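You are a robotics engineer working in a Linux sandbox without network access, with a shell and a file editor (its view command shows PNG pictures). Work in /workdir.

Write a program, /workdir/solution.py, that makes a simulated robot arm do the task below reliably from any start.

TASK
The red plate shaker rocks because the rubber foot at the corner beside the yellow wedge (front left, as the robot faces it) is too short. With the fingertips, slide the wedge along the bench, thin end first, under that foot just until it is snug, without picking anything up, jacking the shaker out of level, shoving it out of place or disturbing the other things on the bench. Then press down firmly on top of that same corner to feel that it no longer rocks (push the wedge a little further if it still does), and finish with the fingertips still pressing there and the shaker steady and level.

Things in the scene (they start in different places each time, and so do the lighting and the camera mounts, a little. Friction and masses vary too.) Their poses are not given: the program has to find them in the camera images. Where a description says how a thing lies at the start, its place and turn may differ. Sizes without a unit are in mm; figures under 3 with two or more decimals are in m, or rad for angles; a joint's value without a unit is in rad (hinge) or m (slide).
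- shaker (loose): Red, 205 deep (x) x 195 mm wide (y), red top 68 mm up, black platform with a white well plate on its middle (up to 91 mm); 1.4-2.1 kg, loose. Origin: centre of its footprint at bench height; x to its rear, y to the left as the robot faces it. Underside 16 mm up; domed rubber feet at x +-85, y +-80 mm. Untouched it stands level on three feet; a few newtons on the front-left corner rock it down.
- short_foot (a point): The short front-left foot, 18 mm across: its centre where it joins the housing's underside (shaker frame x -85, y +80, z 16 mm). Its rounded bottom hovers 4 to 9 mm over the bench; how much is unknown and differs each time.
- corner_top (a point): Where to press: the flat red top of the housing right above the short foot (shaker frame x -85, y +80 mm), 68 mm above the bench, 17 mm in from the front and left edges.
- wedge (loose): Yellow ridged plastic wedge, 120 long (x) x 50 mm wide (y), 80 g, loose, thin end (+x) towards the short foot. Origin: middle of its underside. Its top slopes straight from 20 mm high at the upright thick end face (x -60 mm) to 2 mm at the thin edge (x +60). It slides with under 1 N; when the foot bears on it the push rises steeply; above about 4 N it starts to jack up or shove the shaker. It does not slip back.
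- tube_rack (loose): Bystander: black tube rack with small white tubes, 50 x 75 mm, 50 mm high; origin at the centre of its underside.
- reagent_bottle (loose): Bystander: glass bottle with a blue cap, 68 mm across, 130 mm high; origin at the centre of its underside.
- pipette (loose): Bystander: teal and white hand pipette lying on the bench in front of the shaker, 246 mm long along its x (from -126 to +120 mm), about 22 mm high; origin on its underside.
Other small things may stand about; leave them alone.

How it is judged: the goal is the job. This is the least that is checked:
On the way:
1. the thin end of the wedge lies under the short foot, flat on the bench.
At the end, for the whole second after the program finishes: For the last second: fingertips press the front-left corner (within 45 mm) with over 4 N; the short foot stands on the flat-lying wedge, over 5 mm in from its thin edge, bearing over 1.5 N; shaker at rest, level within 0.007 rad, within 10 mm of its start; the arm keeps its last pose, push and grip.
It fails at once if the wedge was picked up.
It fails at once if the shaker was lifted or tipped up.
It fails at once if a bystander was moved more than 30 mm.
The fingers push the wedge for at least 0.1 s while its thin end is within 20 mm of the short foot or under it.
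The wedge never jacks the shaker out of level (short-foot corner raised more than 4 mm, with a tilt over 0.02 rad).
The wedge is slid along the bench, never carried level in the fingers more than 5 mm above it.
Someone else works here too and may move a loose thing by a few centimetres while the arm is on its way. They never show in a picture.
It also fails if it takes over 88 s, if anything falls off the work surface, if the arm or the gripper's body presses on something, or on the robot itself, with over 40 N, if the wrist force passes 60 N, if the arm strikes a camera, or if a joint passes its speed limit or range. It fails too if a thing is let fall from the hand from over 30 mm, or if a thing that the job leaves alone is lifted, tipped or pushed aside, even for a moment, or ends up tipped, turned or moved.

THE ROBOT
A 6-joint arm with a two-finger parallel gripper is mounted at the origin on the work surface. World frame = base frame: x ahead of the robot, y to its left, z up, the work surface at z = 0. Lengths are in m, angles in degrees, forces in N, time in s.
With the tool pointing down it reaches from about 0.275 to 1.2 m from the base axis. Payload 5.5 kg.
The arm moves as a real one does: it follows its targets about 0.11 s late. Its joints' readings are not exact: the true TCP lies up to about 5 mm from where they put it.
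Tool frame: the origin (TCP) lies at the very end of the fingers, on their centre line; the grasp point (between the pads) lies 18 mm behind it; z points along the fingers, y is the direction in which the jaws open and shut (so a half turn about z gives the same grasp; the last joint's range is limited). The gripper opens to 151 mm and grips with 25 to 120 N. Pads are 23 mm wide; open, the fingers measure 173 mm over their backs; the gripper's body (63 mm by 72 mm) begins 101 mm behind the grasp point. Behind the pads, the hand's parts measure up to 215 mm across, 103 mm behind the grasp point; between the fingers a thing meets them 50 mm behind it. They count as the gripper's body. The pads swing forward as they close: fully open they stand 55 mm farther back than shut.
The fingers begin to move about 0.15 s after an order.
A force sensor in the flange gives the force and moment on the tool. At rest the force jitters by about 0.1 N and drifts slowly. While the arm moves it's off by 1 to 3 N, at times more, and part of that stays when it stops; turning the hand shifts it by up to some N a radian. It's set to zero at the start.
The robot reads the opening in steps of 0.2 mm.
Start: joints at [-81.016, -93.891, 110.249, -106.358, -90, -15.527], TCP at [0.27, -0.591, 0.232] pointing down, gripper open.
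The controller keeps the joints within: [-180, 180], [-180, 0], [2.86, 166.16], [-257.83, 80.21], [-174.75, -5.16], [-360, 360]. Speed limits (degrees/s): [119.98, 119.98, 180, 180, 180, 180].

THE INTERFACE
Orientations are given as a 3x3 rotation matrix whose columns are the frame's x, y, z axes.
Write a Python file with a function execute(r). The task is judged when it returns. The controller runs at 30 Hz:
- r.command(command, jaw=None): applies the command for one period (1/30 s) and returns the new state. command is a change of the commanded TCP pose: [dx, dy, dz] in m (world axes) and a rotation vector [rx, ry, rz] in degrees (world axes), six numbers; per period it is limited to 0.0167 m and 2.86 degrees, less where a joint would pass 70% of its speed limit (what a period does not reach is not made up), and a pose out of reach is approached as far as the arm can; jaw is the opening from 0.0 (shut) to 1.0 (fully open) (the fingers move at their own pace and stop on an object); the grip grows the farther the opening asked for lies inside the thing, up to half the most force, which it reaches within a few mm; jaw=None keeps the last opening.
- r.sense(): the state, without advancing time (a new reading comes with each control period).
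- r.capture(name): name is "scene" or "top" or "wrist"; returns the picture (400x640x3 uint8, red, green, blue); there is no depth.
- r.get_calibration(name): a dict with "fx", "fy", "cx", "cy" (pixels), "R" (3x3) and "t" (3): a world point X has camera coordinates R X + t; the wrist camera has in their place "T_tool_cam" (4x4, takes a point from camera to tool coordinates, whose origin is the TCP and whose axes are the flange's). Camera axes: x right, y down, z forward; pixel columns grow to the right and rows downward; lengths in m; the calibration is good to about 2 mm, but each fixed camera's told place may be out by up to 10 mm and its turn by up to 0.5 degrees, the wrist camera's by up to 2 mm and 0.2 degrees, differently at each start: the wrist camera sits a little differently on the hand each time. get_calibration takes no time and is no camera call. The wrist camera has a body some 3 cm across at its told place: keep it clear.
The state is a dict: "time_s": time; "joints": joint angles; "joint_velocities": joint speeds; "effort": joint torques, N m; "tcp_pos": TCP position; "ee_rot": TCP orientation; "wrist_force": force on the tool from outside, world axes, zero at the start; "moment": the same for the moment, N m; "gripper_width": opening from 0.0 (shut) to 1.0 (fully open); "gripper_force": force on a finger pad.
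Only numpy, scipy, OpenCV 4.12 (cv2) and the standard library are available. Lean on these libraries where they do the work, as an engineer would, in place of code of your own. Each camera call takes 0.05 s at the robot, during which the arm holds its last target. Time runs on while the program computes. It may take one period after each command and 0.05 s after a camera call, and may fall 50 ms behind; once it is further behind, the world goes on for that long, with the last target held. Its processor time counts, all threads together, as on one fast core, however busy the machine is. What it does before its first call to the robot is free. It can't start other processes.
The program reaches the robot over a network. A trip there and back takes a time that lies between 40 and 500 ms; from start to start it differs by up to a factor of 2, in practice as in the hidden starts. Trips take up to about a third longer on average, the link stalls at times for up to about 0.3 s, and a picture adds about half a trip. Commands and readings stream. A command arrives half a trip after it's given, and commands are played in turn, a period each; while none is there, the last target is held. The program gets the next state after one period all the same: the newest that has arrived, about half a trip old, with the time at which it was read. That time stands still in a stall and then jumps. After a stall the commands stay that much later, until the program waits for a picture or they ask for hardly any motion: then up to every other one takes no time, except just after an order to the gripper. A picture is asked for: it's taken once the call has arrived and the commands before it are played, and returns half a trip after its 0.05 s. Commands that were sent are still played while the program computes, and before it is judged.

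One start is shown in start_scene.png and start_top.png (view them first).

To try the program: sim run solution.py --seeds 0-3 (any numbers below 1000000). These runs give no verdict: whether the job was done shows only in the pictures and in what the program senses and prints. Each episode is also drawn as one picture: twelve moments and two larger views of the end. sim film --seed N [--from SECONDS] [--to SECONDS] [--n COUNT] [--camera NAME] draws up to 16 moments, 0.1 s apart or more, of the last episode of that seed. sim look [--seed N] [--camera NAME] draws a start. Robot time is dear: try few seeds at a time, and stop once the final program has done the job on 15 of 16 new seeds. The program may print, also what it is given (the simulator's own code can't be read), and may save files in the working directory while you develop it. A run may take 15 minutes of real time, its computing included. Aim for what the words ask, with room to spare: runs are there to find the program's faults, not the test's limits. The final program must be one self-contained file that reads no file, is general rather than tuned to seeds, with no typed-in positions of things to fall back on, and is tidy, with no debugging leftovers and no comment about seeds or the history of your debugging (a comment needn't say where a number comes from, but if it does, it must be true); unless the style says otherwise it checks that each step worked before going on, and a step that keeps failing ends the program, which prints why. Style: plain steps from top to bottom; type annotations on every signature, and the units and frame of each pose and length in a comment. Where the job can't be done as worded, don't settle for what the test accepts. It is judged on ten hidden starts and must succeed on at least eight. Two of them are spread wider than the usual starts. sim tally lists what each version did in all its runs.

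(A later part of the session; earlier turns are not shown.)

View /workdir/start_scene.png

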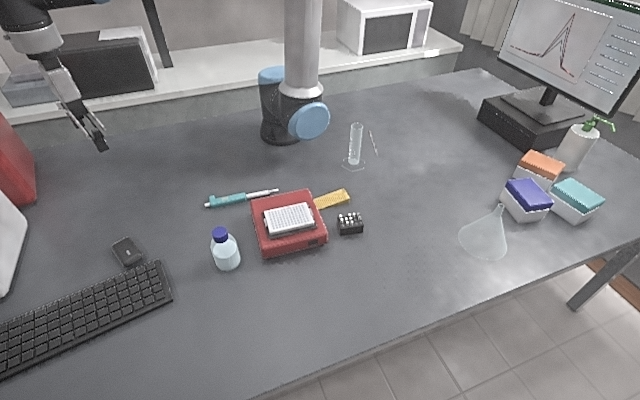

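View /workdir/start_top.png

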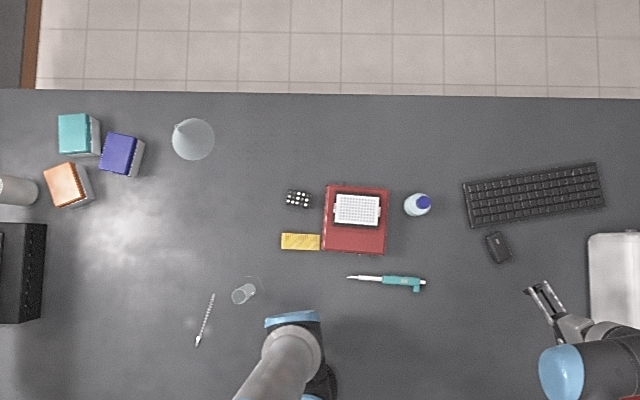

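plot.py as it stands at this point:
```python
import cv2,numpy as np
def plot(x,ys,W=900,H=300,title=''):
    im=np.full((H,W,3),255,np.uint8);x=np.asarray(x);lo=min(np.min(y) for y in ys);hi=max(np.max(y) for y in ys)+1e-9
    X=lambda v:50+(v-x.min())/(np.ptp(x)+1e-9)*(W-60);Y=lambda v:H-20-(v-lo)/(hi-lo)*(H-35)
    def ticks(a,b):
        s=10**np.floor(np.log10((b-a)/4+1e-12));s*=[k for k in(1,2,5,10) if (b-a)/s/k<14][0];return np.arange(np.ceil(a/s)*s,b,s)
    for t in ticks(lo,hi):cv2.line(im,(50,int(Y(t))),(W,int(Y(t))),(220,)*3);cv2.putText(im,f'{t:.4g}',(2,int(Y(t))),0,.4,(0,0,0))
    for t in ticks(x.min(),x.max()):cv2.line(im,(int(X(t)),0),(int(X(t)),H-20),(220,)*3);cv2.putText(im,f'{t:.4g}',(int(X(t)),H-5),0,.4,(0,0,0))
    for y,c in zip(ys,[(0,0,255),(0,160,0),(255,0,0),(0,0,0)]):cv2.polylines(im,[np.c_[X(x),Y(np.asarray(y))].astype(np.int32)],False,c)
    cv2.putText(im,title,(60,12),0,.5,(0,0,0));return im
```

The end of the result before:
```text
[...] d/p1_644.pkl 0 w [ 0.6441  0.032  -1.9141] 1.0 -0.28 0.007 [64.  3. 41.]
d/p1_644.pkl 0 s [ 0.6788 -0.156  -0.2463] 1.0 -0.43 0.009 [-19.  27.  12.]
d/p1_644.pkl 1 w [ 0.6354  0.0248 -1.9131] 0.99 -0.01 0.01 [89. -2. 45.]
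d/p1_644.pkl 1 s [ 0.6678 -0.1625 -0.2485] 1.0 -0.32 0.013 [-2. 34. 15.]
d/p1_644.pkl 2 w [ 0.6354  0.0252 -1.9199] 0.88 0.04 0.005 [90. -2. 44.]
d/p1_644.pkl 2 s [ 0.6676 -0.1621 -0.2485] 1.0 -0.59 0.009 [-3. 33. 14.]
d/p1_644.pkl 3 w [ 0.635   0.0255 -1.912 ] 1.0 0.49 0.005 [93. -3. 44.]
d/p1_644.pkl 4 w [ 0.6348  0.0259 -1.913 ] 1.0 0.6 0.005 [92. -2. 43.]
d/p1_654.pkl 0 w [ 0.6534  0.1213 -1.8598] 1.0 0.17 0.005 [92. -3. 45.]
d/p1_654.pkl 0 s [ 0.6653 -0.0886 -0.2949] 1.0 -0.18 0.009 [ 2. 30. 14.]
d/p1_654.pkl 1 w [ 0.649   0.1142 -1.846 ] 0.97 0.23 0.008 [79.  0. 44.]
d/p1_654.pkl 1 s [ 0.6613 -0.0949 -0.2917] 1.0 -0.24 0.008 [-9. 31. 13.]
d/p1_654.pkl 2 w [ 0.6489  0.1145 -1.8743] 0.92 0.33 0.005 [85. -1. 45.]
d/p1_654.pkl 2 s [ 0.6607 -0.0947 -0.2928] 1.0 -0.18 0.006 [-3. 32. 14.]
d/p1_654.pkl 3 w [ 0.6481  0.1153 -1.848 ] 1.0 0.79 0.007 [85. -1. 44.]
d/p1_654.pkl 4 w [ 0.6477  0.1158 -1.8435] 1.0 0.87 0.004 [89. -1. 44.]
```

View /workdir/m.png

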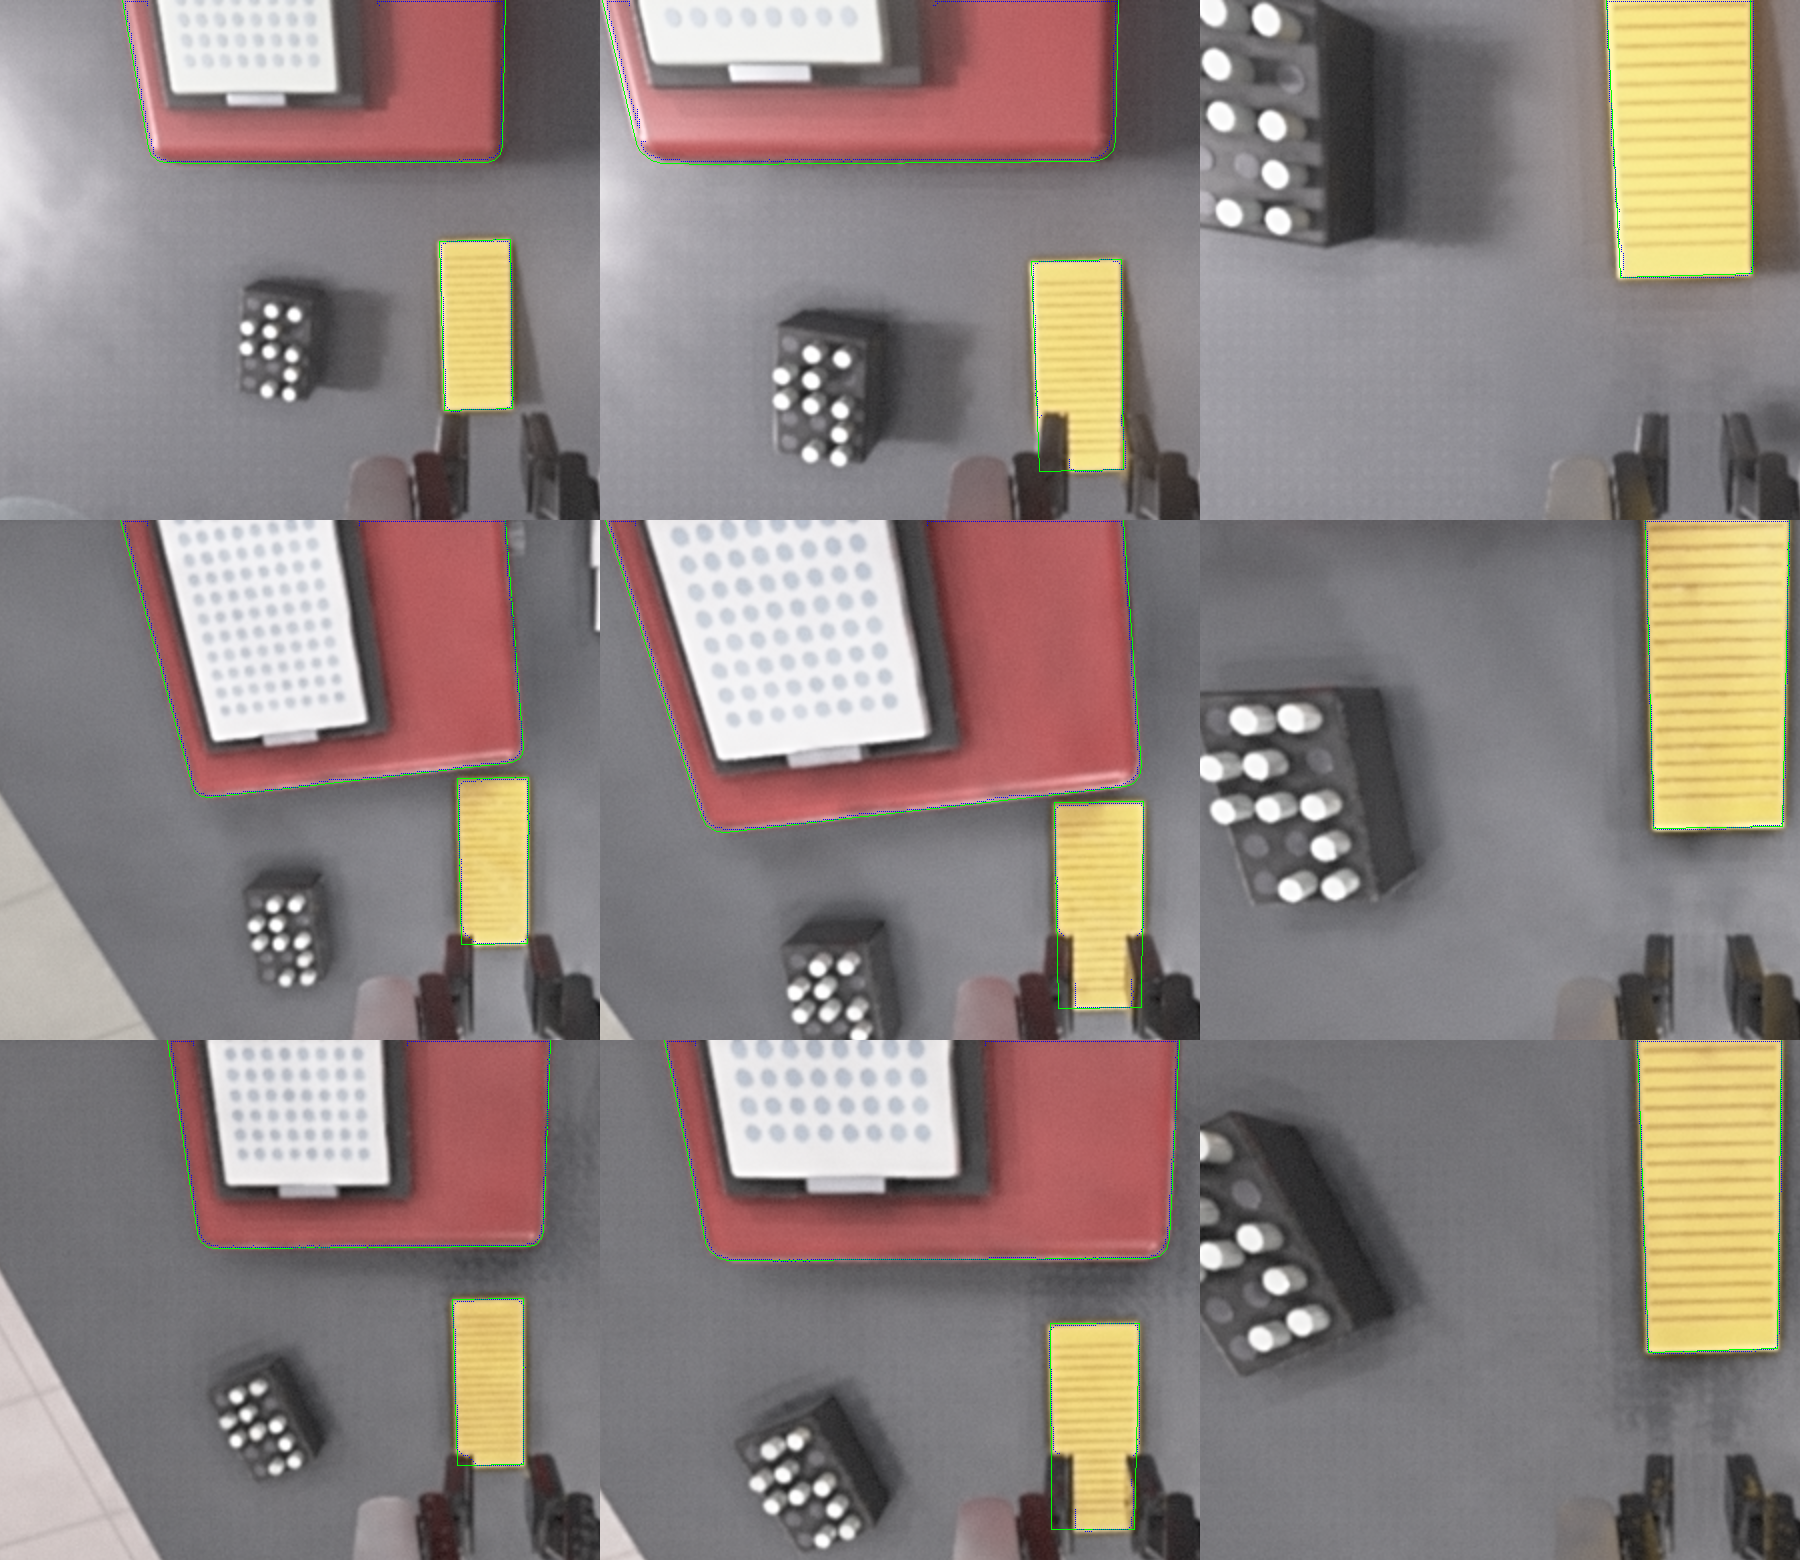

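```bash
cd /workdir; cat > solution.py <<'E'
"""Slide the wedge under the shaker's short foot until snug, then press on that corner.

Lengths are in m, angles in rad, forces in N, times in s. "World" is the robot's base frame.
The "pose" of a thing on the bench is (x, y, yaw) of its origin: m, m, rad, world.
"""
from dataclasses import dataclass
from typing import Any

import cv2
import numpy as np
from scipy.optimize import least_squares
from scipy.spatial import ConvexHull
from scipy.spatial.transform import Rotation

Array = np.ndarray

PERIOD = 1 / 30                                 # s
UP = np.array([0.0, 0.0, 1.0])                  # unit vector, world

FOOT = np.array([-0.085, 0.080, 0.0])           # m, shaker frame: the bench below the short foot
SHAKER_HALF = np.array([0.1025, 0.0975])        # m, shaker frame: half depth, half width
SHAKER_TOP = 0.068                              # m, world z
WEDGE_LENGTH = 0.120                            # m, along wedge x
THICK_END = np.array([-0.060, 0.0, 0.0])        # m, wedge frame
PAD_HALF = 0.0115                               # m, along tool x: from the TCP to the pads' edge

PUSH_JAW = 0.14                                 # opening: both fingertips meet the wedge's end face
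SURVEY_HEIGHT = 0.20                            # m, world z of the TCP
CLEAR_HEIGHT = 0.105                            # m, world z of the TCP: above the well plate
HOVER_HEIGHT = 0.035                            # m, world z of the TCP: above the wedge
PUSH_HEIGHT = 0.009                             # m, world z of the TCP
STANDOFF = 0.010                                # m, along the push: from the pads to the wedge
MAX_DEPTH = 0.058                               # m, along wedge x: from the thin edge to the foot


class StepFailed(Exception):
    """A step did not work; the message says why."""


# ---------------------------------------------------------------- geometry

def heading(yaw: float) -> Array:
    """Level unit vector (world) at the angle yaw (rad, about world z)."""
    return np.array([np.cos(yaw), np.sin(yaw), 0.0])


def wrap(angle: float) -> float:
    """The same angle (rad) within +-pi."""
    return (angle + np.pi) % (2 * np.pi) - np.pi


def to_world(pose: Array, points: Array) -> Array:
    """Points (m) from the frame of a thing at pose to the world."""
    return Rotation.from_euler("z", pose[2]).apply(points) + [pose[0], pose[1], 0.0]


def foot_on_wedge(shaker: Array, wedge: Array) -> tuple[float, float]:
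    """How far the foot is in from the thin edge, and aside of the centre line (m, wedge frame)."""
    offset = to_world(shaker, FOOT) - to_world(wedge, THICK_END)
    return WEDGE_LENGTH - offset @ heading(wedge[2]), offset @ heading(wedge[2] + np.pi / 2)


def aim(shaker: Array, wedge: Array) -> float:
    """Yaw (rad, world) of the line from the wedge's thick end to the short foot."""
    offset = to_world(shaker, FOOT) - to_world(wedge, THICK_END)
    return np.arctan2(offset[1], offset[0])


def housing_hull() -> Array:
    """Corner points (m, shaker frame) of the red housing with its rounded edges."""
    radius = 0.008  # m, of the upright edges
    rings = [(0.0, 0.018), (0.0, 0.063), (0.0015, 0.0665), (0.005, SHAKER_TOP)]  # m: inset, z
    return np.array([[*((SHAKER_HALF - radius + (radius - inset) * heading(angle)[:2]) * signs), z]
                     for signs in ((1, 1), (1, -1), (-1, 1), (-1, -1))
                     for angle in np.linspace(0, np.pi / 2, 4) for inset, z in rings])


SHAKER_HULL = housing_hull()
WEDGE_HULL = np.array([[x, y, z] for x, top in ((-0.060, 0.020), (0.060, 0.002))
                       for y in (-0.025, 0.025) for z in (0.0, top)])  # m, wedge frame


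# ---------------------------------------------------------------- vision

@dataclass
class View:
    """A picture and the camera that took it."""
    image: Array
    calibration: dict[str, Any]
    rotation: Array  # camera axes as columns, world
    position: Array  # m, world

    def project(self, points: Array) -> Array:
        """Pixels of points (m, world)."""
        c = self.calibration
        local = (points - self.position) @ self.rotation
        return local[:, :2] / local[:, 2:] * [c["fx"], c["fy"]] + [c["cx"], c["cy"]]

    def on_plane(self, pixels: Array, height: float) -> Array:
        """Where the pixels' rays meet the level plane at height: (x, y), all m, world."""
        c = self.calibration
        rays = np.c_[(pixels - [c["cx"], c["cy"]]) / [c["fx"], c["fy"]], np.ones(len(pixels))]
        rays = rays @ self.rotation.T
        return (self.position + rays * (height - self.position[2]) / rays[:, 2:])[:, :2]

    def blobs(self, colour: str) -> list[Array]:
        """Outlines (pixels) of the "red" or "yellow" patches, largest first."""
        _, a, b = cv2.split(cv2.cvtColor(self.image, cv2.COLOR_RGB2LAB).astype(np.int16) - 128)
        if colour == "red":
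            mask = (a > 14) & (b < a) & (3 * b > -a)
        else:
            mask = (b > 25) & (2 * np.abs(a) < b)
        contours, _ = cv2.findContours(mask.astype(np.uint8), cv2.RETR_EXTERNAL, cv2.CHAIN_APPROX_NONE)
        contours = sorted(contours, key=cv2.contourArea, reverse=True)
        return [c[:, 0].astype(float) for c in contours if cv2.contourArea(c) > 150]


def hull_distance(pixels: Array, corners: Array) -> Array:
    """Signed distance (pixels, positive outside) to the convex hull of the corners."""
    edges = ConvexHull(corners).equations
    return (pixels @ edges[:, :2].T + edges[:, 2]).max(axis=1)


def fit_pose(view: View, outline: Array, hull: Array, guess: Array, screens: list[Array]) -> Array | None:
    """The pose at which the hull's silhouette matches the outline, or None if there is none.

    The screens are the corner points (m, world) of convex things that may hide a part of it.
    """
    keep = hull_distance(outline, outline) > -2.5
    keep &= np.all((outline > 2) & (outline < np.array(view.image.shape[1::-1]) - 3), axis=1)
    for screen in screens:
        keep &= hull_distance(outline, view.project(screen)) > 4
    if keep.sum() < 40:
        return None

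    def misfit(unknowns: Array) -> Array:
        """Pixels; the unknowns are the pose and the pixels by which blur widens the patch."""
        return hull_distance(outline[keep], view.project(to_world(unknowns, hull))) - unknowns[3]

    fit = least_squares(misfit, np.r_[guess, 0.0], loss="soft_l1",
                        x_scale=[0.001, 0.001, 0.01, 1.0], max_nfev=30)
    return fit.x[:3] if np.mean(np.abs(fit.fun) < 2) > 0.7 and abs(fit.x[3]) < 4 else None


def find_boxes(view: View, colour: str, size: Array, height: float) -> list[Array]:
    """Rough poses, yaw along the longer side, of patches of about size (m) at height (m, world z)."""
    poses = []
    for outline in view.blobs(colour):
        centre, sides, degrees = cv2.minAreaRect(view.on_plane(outline, height).astype(np.float32))
        if np.allclose(sorted(sides), sorted(size), rtol=0.25, atol=0.008):
            poses.append(np.r_[centre, np.radians(degrees + 90 * (sides[0] < sides[1]))])
    return poses


def find_pair(view: View) -> tuple[Array, Array] | None:
    """Rough poses of the shaker and of the wedge beside its short foot, or None."""
    for shaker in find_boxes(view, "red", 2 * SHAKER_HALF, 0.055):
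        shaker[2] = wrap(4 * shaker[2]) / 4  # its front faces the robot
        for wedge in find_boxes(view, "yellow", np.ptp(WEDGE_HULL, axis=0)[:2], 0.010):
            to_foot = to_world(shaker, FOOT)[:2] - wedge[:2]  # m, world
            if np.linalg.norm(to_foot) < 0.25:
                wedge[2] = wrap(wedge[2] + np.pi * (to_foot @ heading(wedge[2])[:2] < 0))
                return shaker, wedge
    return None


# ---------------------------------------------------------------- the arm

class Arm:
    """The robot with its tool pointing down."""

    def __init__(self, robot: Any) -> None:
        self.robot = robot
        self.state = robot.sense()
        self.target = np.array(self.state["tcp_pos"])  # m, world: the commanded TCP
        self.yaw = np.arctan2(*self.state["ee_rot"][1::-1, 0])  # rad, world: the commanded tool x

    def step(self, shift: Array, turn: float = 0.0, jaw: float | None = None) -> None:
        """For one period, shift the target (m, world) and turn it (rad, about world z)."""
        self.state = self.robot.command([*shift, 0.0, 0.0, np.degrees(turn)], jaw)
        self.target = self.target + shift
        self.yaw += turn

    def hold(self, jaw: float | None = None) -> None:
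        """Keep the target for one period."""
        self.step(np.zeros(3), jaw=jaw)

    def lag(self) -> float:
        """Distance (m) from the newest reading of the TCP to its target."""
        return float(np.linalg.norm(self.target - self.state["tcp_pos"]))

    def move(self, goal: Array, yaw: float | None = None, speed: float = 0.2) -> None:
        """Send a smooth straight move to goal (m, world) and yaw (rad, world) at a mean speed (m/s)."""
        shift = goal - self.target
        turn = 0.0 if yaw is None else wrap(yaw - self.yaw)
        length = np.linalg.norm(shift)
        duration = max(length / speed, 2.2 * np.sqrt(length), abs(turn) / 0.6, 0.2)
        phases = np.linspace(0, np.pi, int(duration / PERIOD) + 2)
        for share in np.diff((1 - np.cos(phases)) / 2):
            self.step(shift * share, turn * share)

    def settle(self) -> None:
        """Wait until the readings show the arm at its target."""
        for _ in range(90):
            self.hold()
            if self.lag() < 0.0002:
                return
        raise StepFailed(f"the arm stays {self.lag() * 1000:.1f} mm from its target")

    def mean_force(self, periods: int) -> Array:
        """Mean wrist force (N, world) while the target is held for some periods."""
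        readings = []
        for _ in range(periods):
            self.hold()
            readings.append(self.state["wrist_force"])
        return np.mean(readings, axis=0)

    def feel(self, direction: Array, distance: float, speed: float, limit: float, zero: Array) -> bool:
        start = self.target
        recent = []
        for _ in range(int(3 * distance / speed / PERIOD) + 60):
            left = distance - (self.target - start) @ direction
            self.step(direction * min(left, speed * PERIOD) * (self.lag() < speed * 0.6))
            recent.append((zero - self.state["wrist_force"]) @ direction)
            if np.median(recent[-3:]) > limit:
                return True
            if left < 1e-6 and self.lag() < 0.0002:
                return False
        raise StepFailed("the arm does not follow its target")

    def look(self, name: str) -> View:
        """A picture from the named camera."""
        calibration = self.robot.get_calibration(name)
        if name != "wrist":
            rotation = np.transpose(calibration["R"])
            return View(self.robot.capture(name), calibration, rotation, -rotation @ calibration["t"])
        self.settle()
        mount, tool = np.array(calibration["T_tool_cam"]), self.state["ee_rot"]
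        return View(self.robot.capture(name), calibration, tool @ mount[:3, :3],
                    self.state["tcp_pos"] + tool @ mount[:3, 3])


FINGERS_HULL = np.array([[x, y * w, z] for x in (-PAD_HALF, PAD_HALF) for y in (-1, 1) for w, z in ((0.022, 0.0), (0.05, 0.1))])

def locate(arm: Arm, shaker: Array, wedge: Array) -> tuple[Array | None, Array | None]:
    view = arm.look("wrist")
    fingers = to_world(np.r_[arm.target[:2], arm.yaw], FINGERS_HULL) + arm.target[2] * UP
    red, yellow = view.blobs("red"), view.blobs("yellow")
    s = fit_pose(view, red[0], SHAKER_HULL, shaker, [fingers]) if red else None
    housing = to_world(shaker if s is None else s, SHAKER_HULL)
    w = fit_pose(view, yellow[0], WEDGE_HULL, wedge, [fingers, housing]) if yellow else None
    print(arm.state['time_s'], s, w, np.round(foot_on_wedge(shaker if s is None else s, wedge if w is None else w), 4))
    return s, w

SHORT = None
LIMIT = 2.0
def execute(r: Any) -> None:
    arm = Arm(r)
    arm.hold(PUSH_JAW)
    shaker, wedge = find_pair(arm.look("top"))
    print(shaker, wedge, np.round(foot_on_wedge(shaker, wedge), 4))
    yaw = aim(shaker, wedge)
    arm.move(to_world(shaker, FOOT) - 0.11 * heading(yaw) + SURVEY_HEIGHT * UP, yaw, 0.28)
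    shaker, wedge = locate(arm, shaker, wedge)
    yaw = aim(shaker, wedge); a = heading(yaw)
    arm.move(to_world(wedge, THICK_END) - (PAD_HALF + STANDOFF) * a + HOVER_HEIGHT * UP, yaw)
    _, wedge = locate(arm, shaker, wedge)
    arm.feel(-UP, HOVER_HEIGHT - PUSH_HEIGHT, 0.02, 4, arm.mean_force(5))
    zero = arm.mean_force(6)
    print(arm.feel(a, STANDOFF - foot_on_wedge(shaker, wedge)[0] + .003, 0.02, 3.5, zero))
    arm.move(arm.target - .005 * a)
    _, wedge = locate(arm, shaker, wedge)
    print('gap', (to_world(wedge, THICK_END) - arm.target) @ a)
    arm.move(arm.target + .005 * a, speed=.01)
    arm.settle()
    zero = arm.mean_force(10)
    print(arm.feel(a, SHORT or MAX_DEPTH, 0.0025, LIMIT + .5, zero))
    arm.mean_force(45)
    arm.move(arm.target - .008 * a)
    locate(arm, shaker, wedge)
    arm.hold(0.0)
    arm.move(np.r_[arm.target[:2], CLEAR_HEIGHT])
    locate(arm, shaker, wedge)
    arm.move(to_world(shaker, FOOT) + CLEAR_HEIGHT * UP, shaker[2] - np.pi / 2)
    arm.move(to_world(shaker, FOOT) + (SHAKER_TOP + .008) * UP)
    arm.settle()
    arm.mean_force(5)
    zero = arm.mean_force(10)
    arm.feel(-UP, .02, .001, 1.2, zero)
    arm.mean_force(30)
    arm.feel(-UP, .004, .0004, 12, zero)
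    arm.mean_force(60)
E
cat > rec.py <<'E'

import pickle as _pk, os as _os, time as _tm
_exec = execute
class _Rec:
    def __init__(s, r): s.r=r; s.log=[]; s.pics=[]; s.p=np.array(r.sense()['tcp_pos'])
    def sense(s): return s.r.sense()
    def get_calibration(s,n): return s.r.get_calibration(n)
    def command(s,c,jaw=None):
        st=s.r.command(c,jaw); s.p=s.p+np.array(c[:3]); s.log.append((s.p,st)); return st
    def capture(s,n):
        st=s.r.sense(); im=s.r.capture(n); s.pics.append((n,im,st,s.r.get_calibration(n))); return im
def execute(r):
    np.set_printoptions(precision=4,suppress=True)
    q=_Rec(r)
    try: _exec(q)
    finally:
        f=f"d/r_{r.get_calibration('top')['fx']*1e4%1e5:05.0f}.pkl"; print(f)
        _pk.dump((q.log,q.pics),open(f,'wb'))
E
cat > show.py <<'E'
import pickle,sys,cv2,numpy as np
from plot import *
o=[];pp=[]
for f in sys.argv[1:]:
    L,P=pickle.load(open(f,'rb'));t=np.array([l[1]['time_s'] for l in L]);p=np.array([l[1]['tcp_pos'] for l in L]);c=np.array([l[0] for l in L]);F=np.array([l[1]['wrist_force']@l[1]['ee_rot'] for l in L])
    k=p[:,2]<.016;a=L[np.where(k)[0][-1]][1]['ee_rot'][:,0];j=(t>t[k][0])&(p[:,2]<.0765)&(p[:,2]>.05)&(np.linalg.norm((p-p[-1])[:,:2],axis=1)<.01)
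    if j.sum()<2:j=k
    o.append(np.hstack([plot(t[k],F[k].T,500,title=f),plot((p[k]-p[k][0])@a*1e3,[-F[k,0]],500),plot(t[j],F[j].T,450),plot(-c[j,2]*1e3,[-F[j,2]],250),plot(-p[j,2]*1e3,[-F[j,2]],300)]))
    w=[cv2.resize(x[1],(400,250)) for x in P if x[0]=='wrist'][:5];pp.append(np.hstack(w+[w[0]*0]*(5-len(w))))
cv2.imwrite('m.png',np.vstack(o));cv2.imwrite('m2.png',np.vstack(pp)[...,::-1])
E
cat solution.py rec.py > t.py; sim run t.py --seeds 0-2 | tee out; python3 show.py $(grep -o 'd/r_.*pkl' out)
```

View /workdir/m.png

View /workdir/m2.png

```text
seed 0: stopped at 76.83 s: the program stopped with an error, or used up its computing time (76.83 s, 0.07 s of it while the program computed)
  peaks (forces smoothed over 0.04 s; joint_speed as a share of its limit): {'wrist_N': 7.3, 'joint_speed': 0.41}
  printed:
    Traceback (most recent call last):
      File "/workdir/t.py", line 307, in execute
        try: _exec(q)
             ~~~~~^^^
      File "/workdir/t.py", line 291, in execute
        arm.feel(-UP, .004, .0004, 12, zero)
        ~~~~~~~~^^^^^^^^^^^^^^^^^^^^^^^^^^^^
      File "/workdir/t.py", line 229, in feel
        raise StepFailed("the arm does not follow its target")
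    program.StepFailed: the arm does not follow its target
    [ 0.6643 -0.0881 -0.2946] [ 0.6534  0.1216 -1.8604] [-0.0575 -0.0143]
    3.8 [ 0.6612 -0.0946 -0.2918] [ 0.6489  0.1147 -1.8454] [-0.0567 -0.0149]
    5.7667 None [ 0.6474  0.1153 -1.8458] [-0.0569 -0.0133]
    False
    13.0167 None [ 0.6254  0.0719 -1.9304] [-0.0092  0.0019]
    gap 0.004666167538010424
    True
    31.25 None [ 0.6086  0.0276 -1.9346] [0.0381 0.0022]
    33.1083 [ 0.6608 -0.0949 -0.2897] [ 0.6101  0.0275 -1.923 ] [0.0371 0.0001]
    d/r_20395.pkl
seed 1: stopped at 70.54 s: the program stopped with an error, or used up its computing time (70.54 s, 0.07 s of it while the program computed)
  peaks (forces smoothed over 0.04 s; joint_speed as a share of its limit): {'wrist_N': 9.0, 'joint_speed': 0.44}
  printed:
    Traceback (most recent call last):
      File "/workdir/t.py", line 307, in execute
        try: _exec(q)
             ~~~~~^^^
      File "/workdir/t.py", line 291, in execute
        arm.feel(-UP, .004, .0004, 12, zero)
        ~~~~~~~~^^^^^^^^^^^^^^^^^^^^^^^^^^^^
      File "/workdir/t.py", line 229, in feel
        raise StepFailed("the arm does not follow its target")
    program.StepFailed: the arm does not follow its target
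    [ 0.618  -0.0745  0.2704] [ 0.4782  0.1034 -1.2693] [-0.0688 -0.0018]
    3.5833 [ 0.6301 -0.0953  0.2666] [ 0.49    0.0844 -1.2846] [-0.0703  0.0002]
    5.725 None [ 0.4896  0.0849 -1.2805] [-0.0708 -0.0001]
    False
    14.0083 [ 0.6306 -0.0967  0.2602] [ 0.5113  0.0121 -1.2731] [0.0041 0.0002]
    gap 0.01804072176908655
    True
    24.525 None [ 0.5153 -0.0019 -1.2709] [ 0.0197 -0.0003]
    26.4417 [ 0.6293 -0.0935  0.27  ] [ 0.5164 -0.0022 -1.2734] [ 0.0219 -0.0016]
    d/r_20395.pkl
seed 2: stopped at 72.80 s: the program stopped with an error, or used up its computing time (72.8 s, 0.13 s of it while the program computed)
  peaks (forces smoothed over 0.04 s; joint_speed as a share of its limit): {'wrist_N': 7.41, 'joint_speed': 0.4}
  printed:
    Traceback (most recent call last):
      File "/workdir/t.py", line 307, in execute
        try: _exec(q)
             ~~~~~^^^
      File "/workdir/t.py", line 291, in execute
        arm.feel(-UP, .004, .0004, 12, zero)
        ~~~~~~~~^^^^^^^^^^^^^^^^^^^^^^^^^^^^
      File "/workdir/t.py", line 229, in feel
        raise StepFailed("the arm does not follow its target")
    program.StepFailed: the arm does not follow its target
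    [ 0.6778 -0.1558 -0.2481] [ 0.6441  0.0323 -1.8995] [-0.0343  0.0014]
    3.6333 [ 0.6679 -0.162  -0.2491] [ 0.6353  0.0253 -1.9144] [-0.0338  0.0016]
    5.6 None [ 0.6346  0.0258 -1.9133] [-0.034   0.0023]
    False
    11.825 None [ 0.6275  0.0046 -1.9093] [-0.0117  0.0016]
    gap 0.0016078802285947676
    True
    27.1083 None [ 0.6133 -0.0363 -1.9105] [0.0316 0.0014]
    28.8833 [ 0.6683 -0.1618 -0.2442] [ 0.6142 -0.0367 -1.8962] [ 0.0316 -0.    ]
    d/r_20395.pkl
seed 0 drawn, picture: /workdir/pics/film_7_0.png
seed 1 drawn, picture: /workdir/pics/film_7_1.png
seed 2 drawn, picture: /workdir/pics/film_7_2.png
3 run
```

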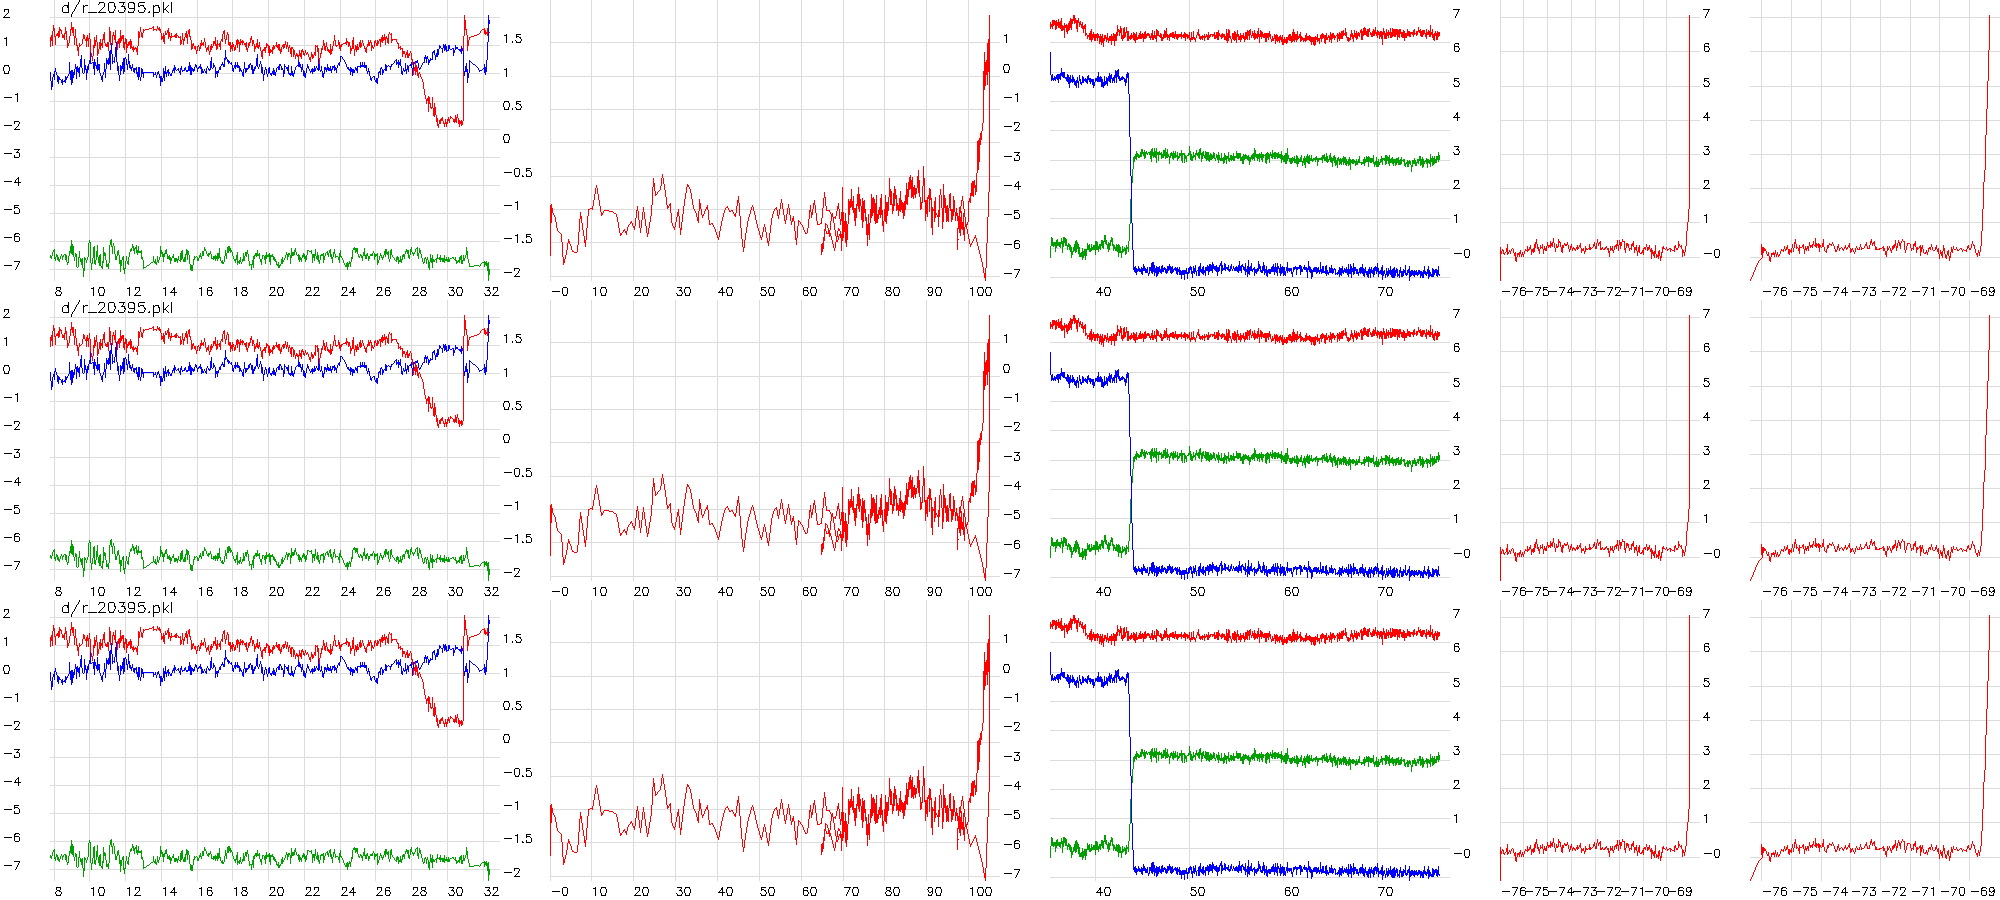

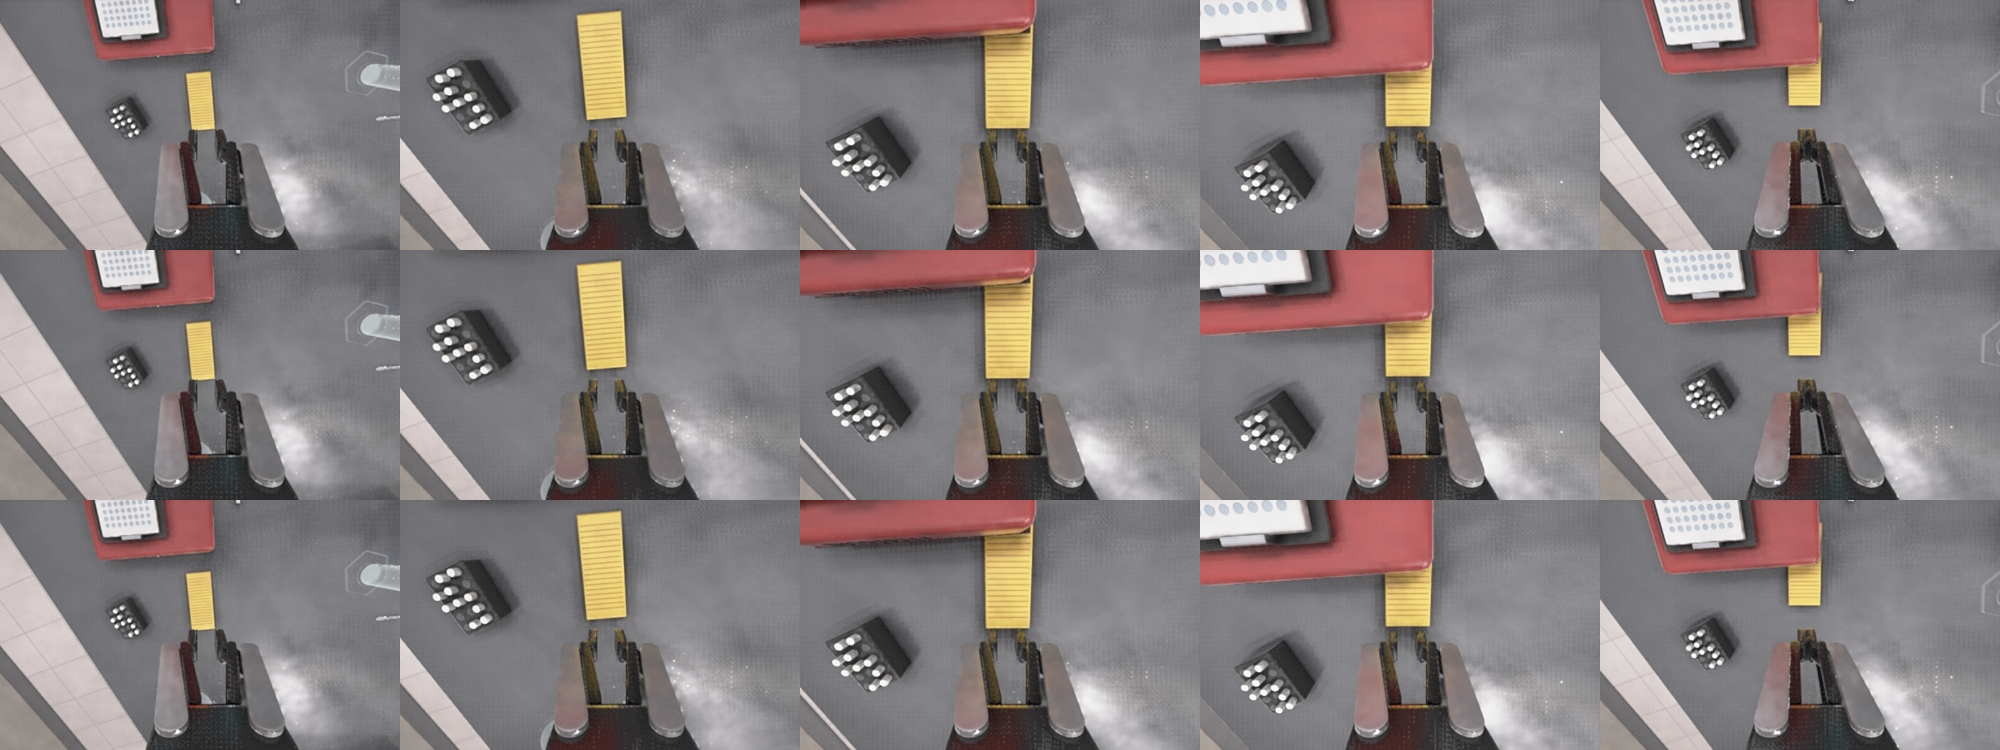

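```bash
cd /workdir; sed -i "s/\['fx'\]\*1e4%1e5/['t'][0]*1e8%1e5/" rec.py; python3 -c "
import pickle,numpy as np,cv2
np.set_printoptions(precision=3,suppress=True,linewidth=150)
L,P=pickle.load(open('d/r_20395.pkl','rb'))
for i,(c,s) in enumerate(L):
    t=s['time_s'];R=s['ee_rot']
    if (26.5<t<30 and i%3==0) or 42.5<t<44.3: print(round(t,2),c@R*1e3,(s['tcp_pos']-c)@R*1e3,s['wrist_force']@R,s['moment']@R)
cv2.imwrite('m2.png',np.hstack([cv2.resize(P[i][1][:280,200:460],None,fx=2.5,fy=2.5) for i in(3,4,5)])[...,::-1])
"
```

View /workdir/pics/film_7_1.png

```text
26.52 [-317.345 -562.175   -8.999] [-1.013  0.003 -0.001] [ 1.025 -6.294  0.117] [ 0.236 -0.038 -0.012]
26.62 [-317.095 -562.175   -9.006] [-0.976  0.008  0.005] [ 1.253 -6.395  0.296] [ 0.243 -0.018  0.001]
26.7 [-316.844 -562.175   -9.005] [-1.029  0.007  0.005] [ 1.068 -6.365  0.284] [ 0.245 -0.027  0.001]
26.81 [-316.592 -562.176   -9.003] [-1.029  0.004  0.002] [ 1.394 -6.521  0.263] [ 0.239 -0.025 -0.008]
26.89 [-316.346 -562.174   -9.009] [-1.081  0.012  0.005] [ 1.114 -6.432  0.283] [ 0.234 -0.022 -0.001]
26.92 [-316.093 -562.175   -9.013] [-1.264  0.014  0.009] [ 1.227 -6.522  0.334] [ 0.243 -0.016  0.008]
26.92 [-315.843 -562.175   -9.013] [-1.514  0.014  0.009] [ 1.227 -6.522  0.334] [ 0.243 -0.016  0.008]
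27.22 [-315.683 -562.172   -8.994] [-0.981 -0.003 -0.004] [ 1.073 -6.547  0.372] [ 0.236 -0.029 -0.011]
27.3 [-315.429 -562.174   -9.001] [-1.185 -0.001  0.002] [ 0.909 -6.728  0.365] [ 0.239 -0.037 -0.009]
27.39 [-315.171 -562.178   -9.005] [-1.232  0.01   0.004] [ 0.842 -6.57   0.509] [ 0.247 -0.04  -0.017]
27.52 [-314.929 -562.174   -9.006] [-1.003  0.009  0.007] [ 0.605 -6.655 -0.021] [ 0.233 -0.048 -0.018]
27.6 [-314.679 -562.174   -9.005] [-1.042  0.013  0.006] [ 0.786 -6.549  0.095] [ 0.259 -0.084 -0.011]
27.71 [-314.429 -562.174   -8.991] [-1.03   0.005  0.002] [ 0.706 -6.292  0.008] [ 0.235 -0.117  0.001]
27.8 [-314.165 -562.182   -8.995] [-1.063  0.016  0.002] [ 0.609 -6.451  0.167] [ 0.234 -0.151  0.003]
27.91 [-313.921 -562.179   -8.996] [-1.049  0.018  0.006] [ 0.645 -6.599  0.299] [ 0.235 -0.202 -0.015]
27.99 [-313.674 -562.177   -8.987] [-1.096  0.013  0.006] [ 0.501 -6.298  0.323] [ 0.244 -0.232 -0.009]
28.09 [-313.416 -562.181   -8.979] [-1.111  0.014  0.003] [ 0.237 -6.432  0.387] [ 0.222 -0.293  0.008]
28.21 [-313.165 -562.182   -8.965] [-1.087  0.014 -0.003] [-0.041 -6.349  0.431] [ 0.23  -0.345 -0.002]
28.32 [-312.913 -562.184   -8.97 ] [-1.083  0.016  0.003] [-0.067 -6.196  0.452] [ 0.246 -0.385 -0.008]
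28.41 [-312.652 -562.19    -8.963] [-1.07   0.018 -0.   ] [-0.086 -6.585  0.239] [ 0.255 -0.476 -0.01 ]
28.42 [-312.408 -562.186   -8.957] [-1.3    0.016 -0.003] [ 0.028 -6.254  0.131] [ 0.244 -0.391 -0.01 ]
28.42 [-312.158 -562.186   -8.957] [-1.55   0.016 -0.003] [ 0.028 -6.254  0.131] [ 0.244 -0.391 -0.01 ]
28.72 [-312.072 -562.188   -8.935] [-1.003  0.014 -0.005] [-0.753 -6.739  0.394] [ 0.238 -0.629 -0.013]
28.81 [-311.818 -562.19    -8.928] [-1.235  0.019 -0.006] [-0.944 -6.664  0.4  ] [ 0.244 -0.655 -0.006]
28.88 [-311.565 -562.192   -8.93 ] [-1.46   0.022 -0.005] [-0.958 -6.582  0.598] [ 0.251 -0.684 -0.   ]
29.0 [-311.304 -562.199   -8.919] [-1.3    0.024 -0.006] [-0.86  -7.012  0.375] [ 0.241 -0.704 -0.002]
29.1 [-311.22  -562.199   -8.905] [-1.078  0.023 -0.01 ] [-1.236 -6.609  0.486] [ 0.251 -0.914 -0.003]
29.18 [-311.221 -562.199   -8.906] [-0.87   0.026 -0.009] [-0.958 -6.495  0.747] [ 0.258 -0.857  0.009]
29.3 [-311.216 -562.201   -8.885] [-0.552  0.025 -0.011] [-1.551 -6.669  0.813] [ 0.255 -1.028  0.001]
29.42 [-311.211 -562.205   -8.885] [-0.296  0.032 -0.01 ] [-1.494 -6.76   0.595] [ 0.252 -1.03  -0.013]
29.5 [-311.214 -562.203   -8.883] [-0.255  0.034 -0.009] [-1.919 -6.591  0.706] [ 0.253 -1.09   0.006]
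29.62 [-311.208 -562.206   -8.876] [-0.254  0.033 -0.008] [-1.649 -6.501  0.925] [ 0.254 -1.094 -0.001]
29.72 [-311.21  -562.205   -8.875] [-0.246  0.031 -0.011] [-1.587 -6.603  0.886] [ 0.259 -1.11  -0.005]
29.82 [-311.201 -562.21    -8.878] [-0.252  0.035 -0.005] [-1.858 -6.503  0.803] [ 0.256 -1.107 -0.004]
29.91 [-311.205 -562.208   -8.878] [-0.251  0.032 -0.006] [-1.787 -6.667  1.048] [ 0.249 -1.09  -0.013]
42.52 [-179.575 -575.52   -69.202] [ 0.001 -0.004 -0.412] [ 1.282 -6.058 -0.27 ] [ 0.229  0.04  -0.004]
42.56 [-179.57  -575.522  -69.166] [ 0.002 -0.002 -0.406] [ 1.262 -5.912 -0.139] [0.228 0.045 0.001]
42.58 [-179.573 -575.52   -69.138] [ 0.003  0.002 -0.408] [ 1.423 -6.022 -0.299] [0.226 0.041 0.003]
42.59 [-179.569 -575.521  -69.11 ] [-0.002  0.006 -0.434] [ 1.32  -6.067 -0.259] [ 0.231  0.045 -0.005]
42.62 [-179.571 -575.521  -69.071] [ 0.001  0.001 -0.437] [ 1.564 -5.985 -0.217] [ 0.226  0.043 -0.003]
42.7 [-179.57  -575.522  -69.037] [ 0.003  0.003 -0.397] [ 1.35  -6.155 -0.255] [ 0.218  0.042 -0.006]
42.71 [-179.57  -575.521  -69.006] [-0.    -0.    -0.418] [ 1.52  -6.114 -0.294] [ 0.219  0.047 -0.001]
42.74 [-179.572 -575.521  -68.972] [-0.001  0.001 -0.418] [ 1.48  -6.127 -0.18 ] [0.229 0.046 0.002]
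42.8 [-179.569 -575.522  -68.936] [ 0.     0.    -0.398] [ 1.33  -6.112 -0.218] [0.216 0.034 0.002]
42.83 [-179.573 -575.521  -68.902] [ 0.002 -0.    -0.403] [ 1.216 -6.321 -0.241] [0.214 0.026 0.002]
42.86 [-179.572 -575.521  -68.868] [ 0.    -0.003 -0.405] [ 1.067 -5.992 -0.252] [ 0.231  0.033 -0.006]
42.9 [-179.573 -575.521  -68.834] [-0.001 -0.003 -0.396] [ 1.16  -6.028 -0.163] [ 0.224  0.037 -0.008]
42.93 [-179.569 -575.522  -68.799] [ 0.    -0.003 -0.396] [ 1.237 -5.933 -0.216] [ 0.236  0.04  -0.009]
42.97 [-179.571 -575.521  -68.775] [ 0.005  0.002 -0.393] [ 1.219 -6.059 -0.206] [0.233 0.023 0.001]
42.99 [-179.569 -575.521  -68.74 ] [ 0.002  0.002 -0.399] [ 1.143 -6.032 -0.197] [0.231 0.044 0.003]
43.02 [-179.568 -575.522  -68.706] [-0.001  0.003 -0.403] [ 1.493 -6.098 -0.173] [ 0.235  0.038 -0.001]
43.06 [-179.574 -575.52   -68.671] [ 0.005  0.    -0.405] [ 1.312 -6.031 -0.291] [0.229 0.042 0.002]
43.09 [-179.573 -575.52   -68.639] [ 0.001  0.003 -0.402] [ 1.512 -6.088 -0.334] [0.237 0.048 0.007]
43.12 [-179.571 -575.521  -68.607] [-0.002  0.001 -0.401] [ 1.183 -5.987 -0.223] [0.233 0.036 0.006]
43.17 [-179.566 -575.523  -68.569] [-0.     0.001 -0.395] [ 1.315 -6.207 -0.234] [0.231 0.035 0.002]
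43.19 [-179.569 -575.522  -68.535] [ 0.003 -0.002 -0.404] [ 1.229 -6.047 -0.29 ] [ 0.234  0.035 -0.001]
43.23 [-179.573 -575.52   -68.505] [ 0.001  0.    -0.401] [ 1.363 -6.019 -0.445] [ 0.231  0.037 -0.007]
43.26 [-179.572 -575.521  -68.469] [ 0.002 -0.    -0.405] [ 1.345 -5.995 -0.332] [0.229 0.042 0.002]
43.29 [-179.572 -575.521  -68.435] [-0.    -0.002 -0.405] [ 1.438 -6.05  -0.324] [ 0.233  0.039 -0.002]
43.31 [-179.575 -575.52   -68.403] [ 0.001 -0.001 -0.422] [ 1.506 -6.178 -0.34 ] [ 0.221  0.035 -0.008]
43.34 [-179.573 -575.521  -68.37 ] [ 0.003 -0.002 -0.42 ] [ 1.394 -5.897 -0.16 ] [ 0.233  0.035 -0.001]
43.39 [-179.57  -575.521  -68.342] [-0.001  0.004 -0.399] [ 1.391 -6.006 -0.01 ] [ 0.22   0.045 -0.006]
43.43 [-179.576 -575.52   -68.305] [ 0.002 -0.001 -0.392] [ 1.093 -5.974 -0.181] [0.213 0.053 0.003]
43.47 [-179.566 -575.522  -68.273] [-0.002  0.005 -0.392] [ 1.16  -6.079 -0.043] [ 0.218  0.041 -0.006]
43.5 [-179.571 -575.521  -68.24 ] [ 0.001  0.004 -0.393] [ 1.217 -6.106 -0.211] [ 0.211  0.033 -0.005]
43.52 [-179.571 -575.522  -68.198] [ 0.001 -0.004 -0.406] [ 1.386 -5.808 -0.403] [ 0.219  0.027 -0.015]
43.56 [-179.57  -575.523  -68.157] [-0.001 -0.011 -0.413] [ 1.072 -5.905 -0.711] [0.185 0.026 0.008]
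43.59 [-179.569 -575.524  -68.12 ] [ 0.001 -0.014 -0.423] [ 1.134 -5.584 -0.763] [ 0.143  0.021 -0.002]
43.62 [-179.57  -575.526  -68.07 ] [-0.003 -0.028 -0.442] [ 1.161 -5.418 -1.268] [ 0.075  0.008 -0.006]
43.64 [-179.569 -575.527  -68.026] [-0.008 -0.035 -0.471] [ 1.226 -5.581 -1.499] [ 0.054  0.024 -0.007]
43.67 [-179.569 -575.528  -67.987] [-0.006 -0.043 -0.479] [ 1.181 -5.392 -1.973] [-0.024  0.006 -0.001]
43.73 [-179.569 -575.53   -67.971] [-0.012 -0.054 -0.448] [ 1.141 -4.972 -2.43 ] [-0.136  0.     0.001]
43.75 [-179.565 -575.531  -67.967] [-0.019 -0.054 -0.434] [ 1.251 -4.53  -2.647] [-0.198 -0.005  0.011]
43.78 [-179.562 -575.534  -67.949] [-0.016 -0.069 -0.418] [ 1.121 -4.342 -3.4  ] [-0.286 -0.013  0.   ]
43.81 [-179.566 -575.534  -67.938] [-0.017 -0.076 -0.403] [ 1.33 -4.38 -3.7 ] [-0.356 -0.015  0.009]
43.84 [-179.559 -575.537  -67.93 ] [-0.025 -0.081 -0.379] [ 1.142 -4.065 -4.155] [-0.444 -0.014  0.016]
43.88 [-179.553 -575.54   -67.921] [-0.032 -0.087 -0.362] [ 1.221 -4.087 -4.505] [-0.541 -0.02   0.01 ]
43.88 [-179.553 -575.54   -67.921] [-0.032 -0.087 -0.362] [ 1.221 -4.087 -4.505] [-0.541 -0.02   0.01 ]
43.88 [-179.553 -575.54   -67.921] [-0.032 -0.087 -0.362] [ 1.221 -4.087 -4.505] [-0.541 -0.02   0.01 ]
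43.98 [-179.547 -575.547  -67.877] [-0.039 -0.117 -0.321] [ 1.165 -3.475 -5.774] [-0.807 -0.032 -0.002]
44.02 [-179.553 -575.547  -67.87 ] [-0.038 -0.126 -0.298] [ 1.342 -3.128 -6.347] [-0.88  -0.033 -0.005]
44.05 [-179.549 -575.549  -67.861] [-0.039 -0.129 -0.287] [ 1.276 -3.019 -6.601] [-0.959 -0.043 -0.001]
44.09 [-179.552 -575.549  -67.849] [-0.038 -0.139 -0.283] [ 1.099 -2.896 -6.656] [-0.991 -0.037  0.014]
44.12 [-179.547 -575.55   -67.853] [-0.044 -0.138 -0.276] [ 1.304 -2.887 -6.805] [-1.006 -0.033 -0.002]
44.17 [-179.548 -575.551  -67.846] [-0.042 -0.138 -0.28 ] [ 1.063 -3.039 -6.754] [-1.014 -0.034 -0.004]
44.18 [-179.544 -575.553  -67.841] [-0.045 -0.141 -0.281] [ 1.211 -2.857 -6.672] [-1.026 -0.022  0.007]
44.22 [-179.544 -575.552  -67.844] [-0.044 -0.139 -0.276] [ 1.204 -2.94  -6.628] [-1.013 -0.031  0.005]
44.25 [-179.547 -575.552  -67.841] [-0.043 -0.142 -0.279] [ 1.166 -2.94  -6.8  ] [-1.014 -0.029  0.008]
44.28 [-179.549 -575.551  -67.846] [-0.039 -0.139 -0.277] [ 1.004 -2.86  -6.727] [-1.003 -0.032 -0.001]
```

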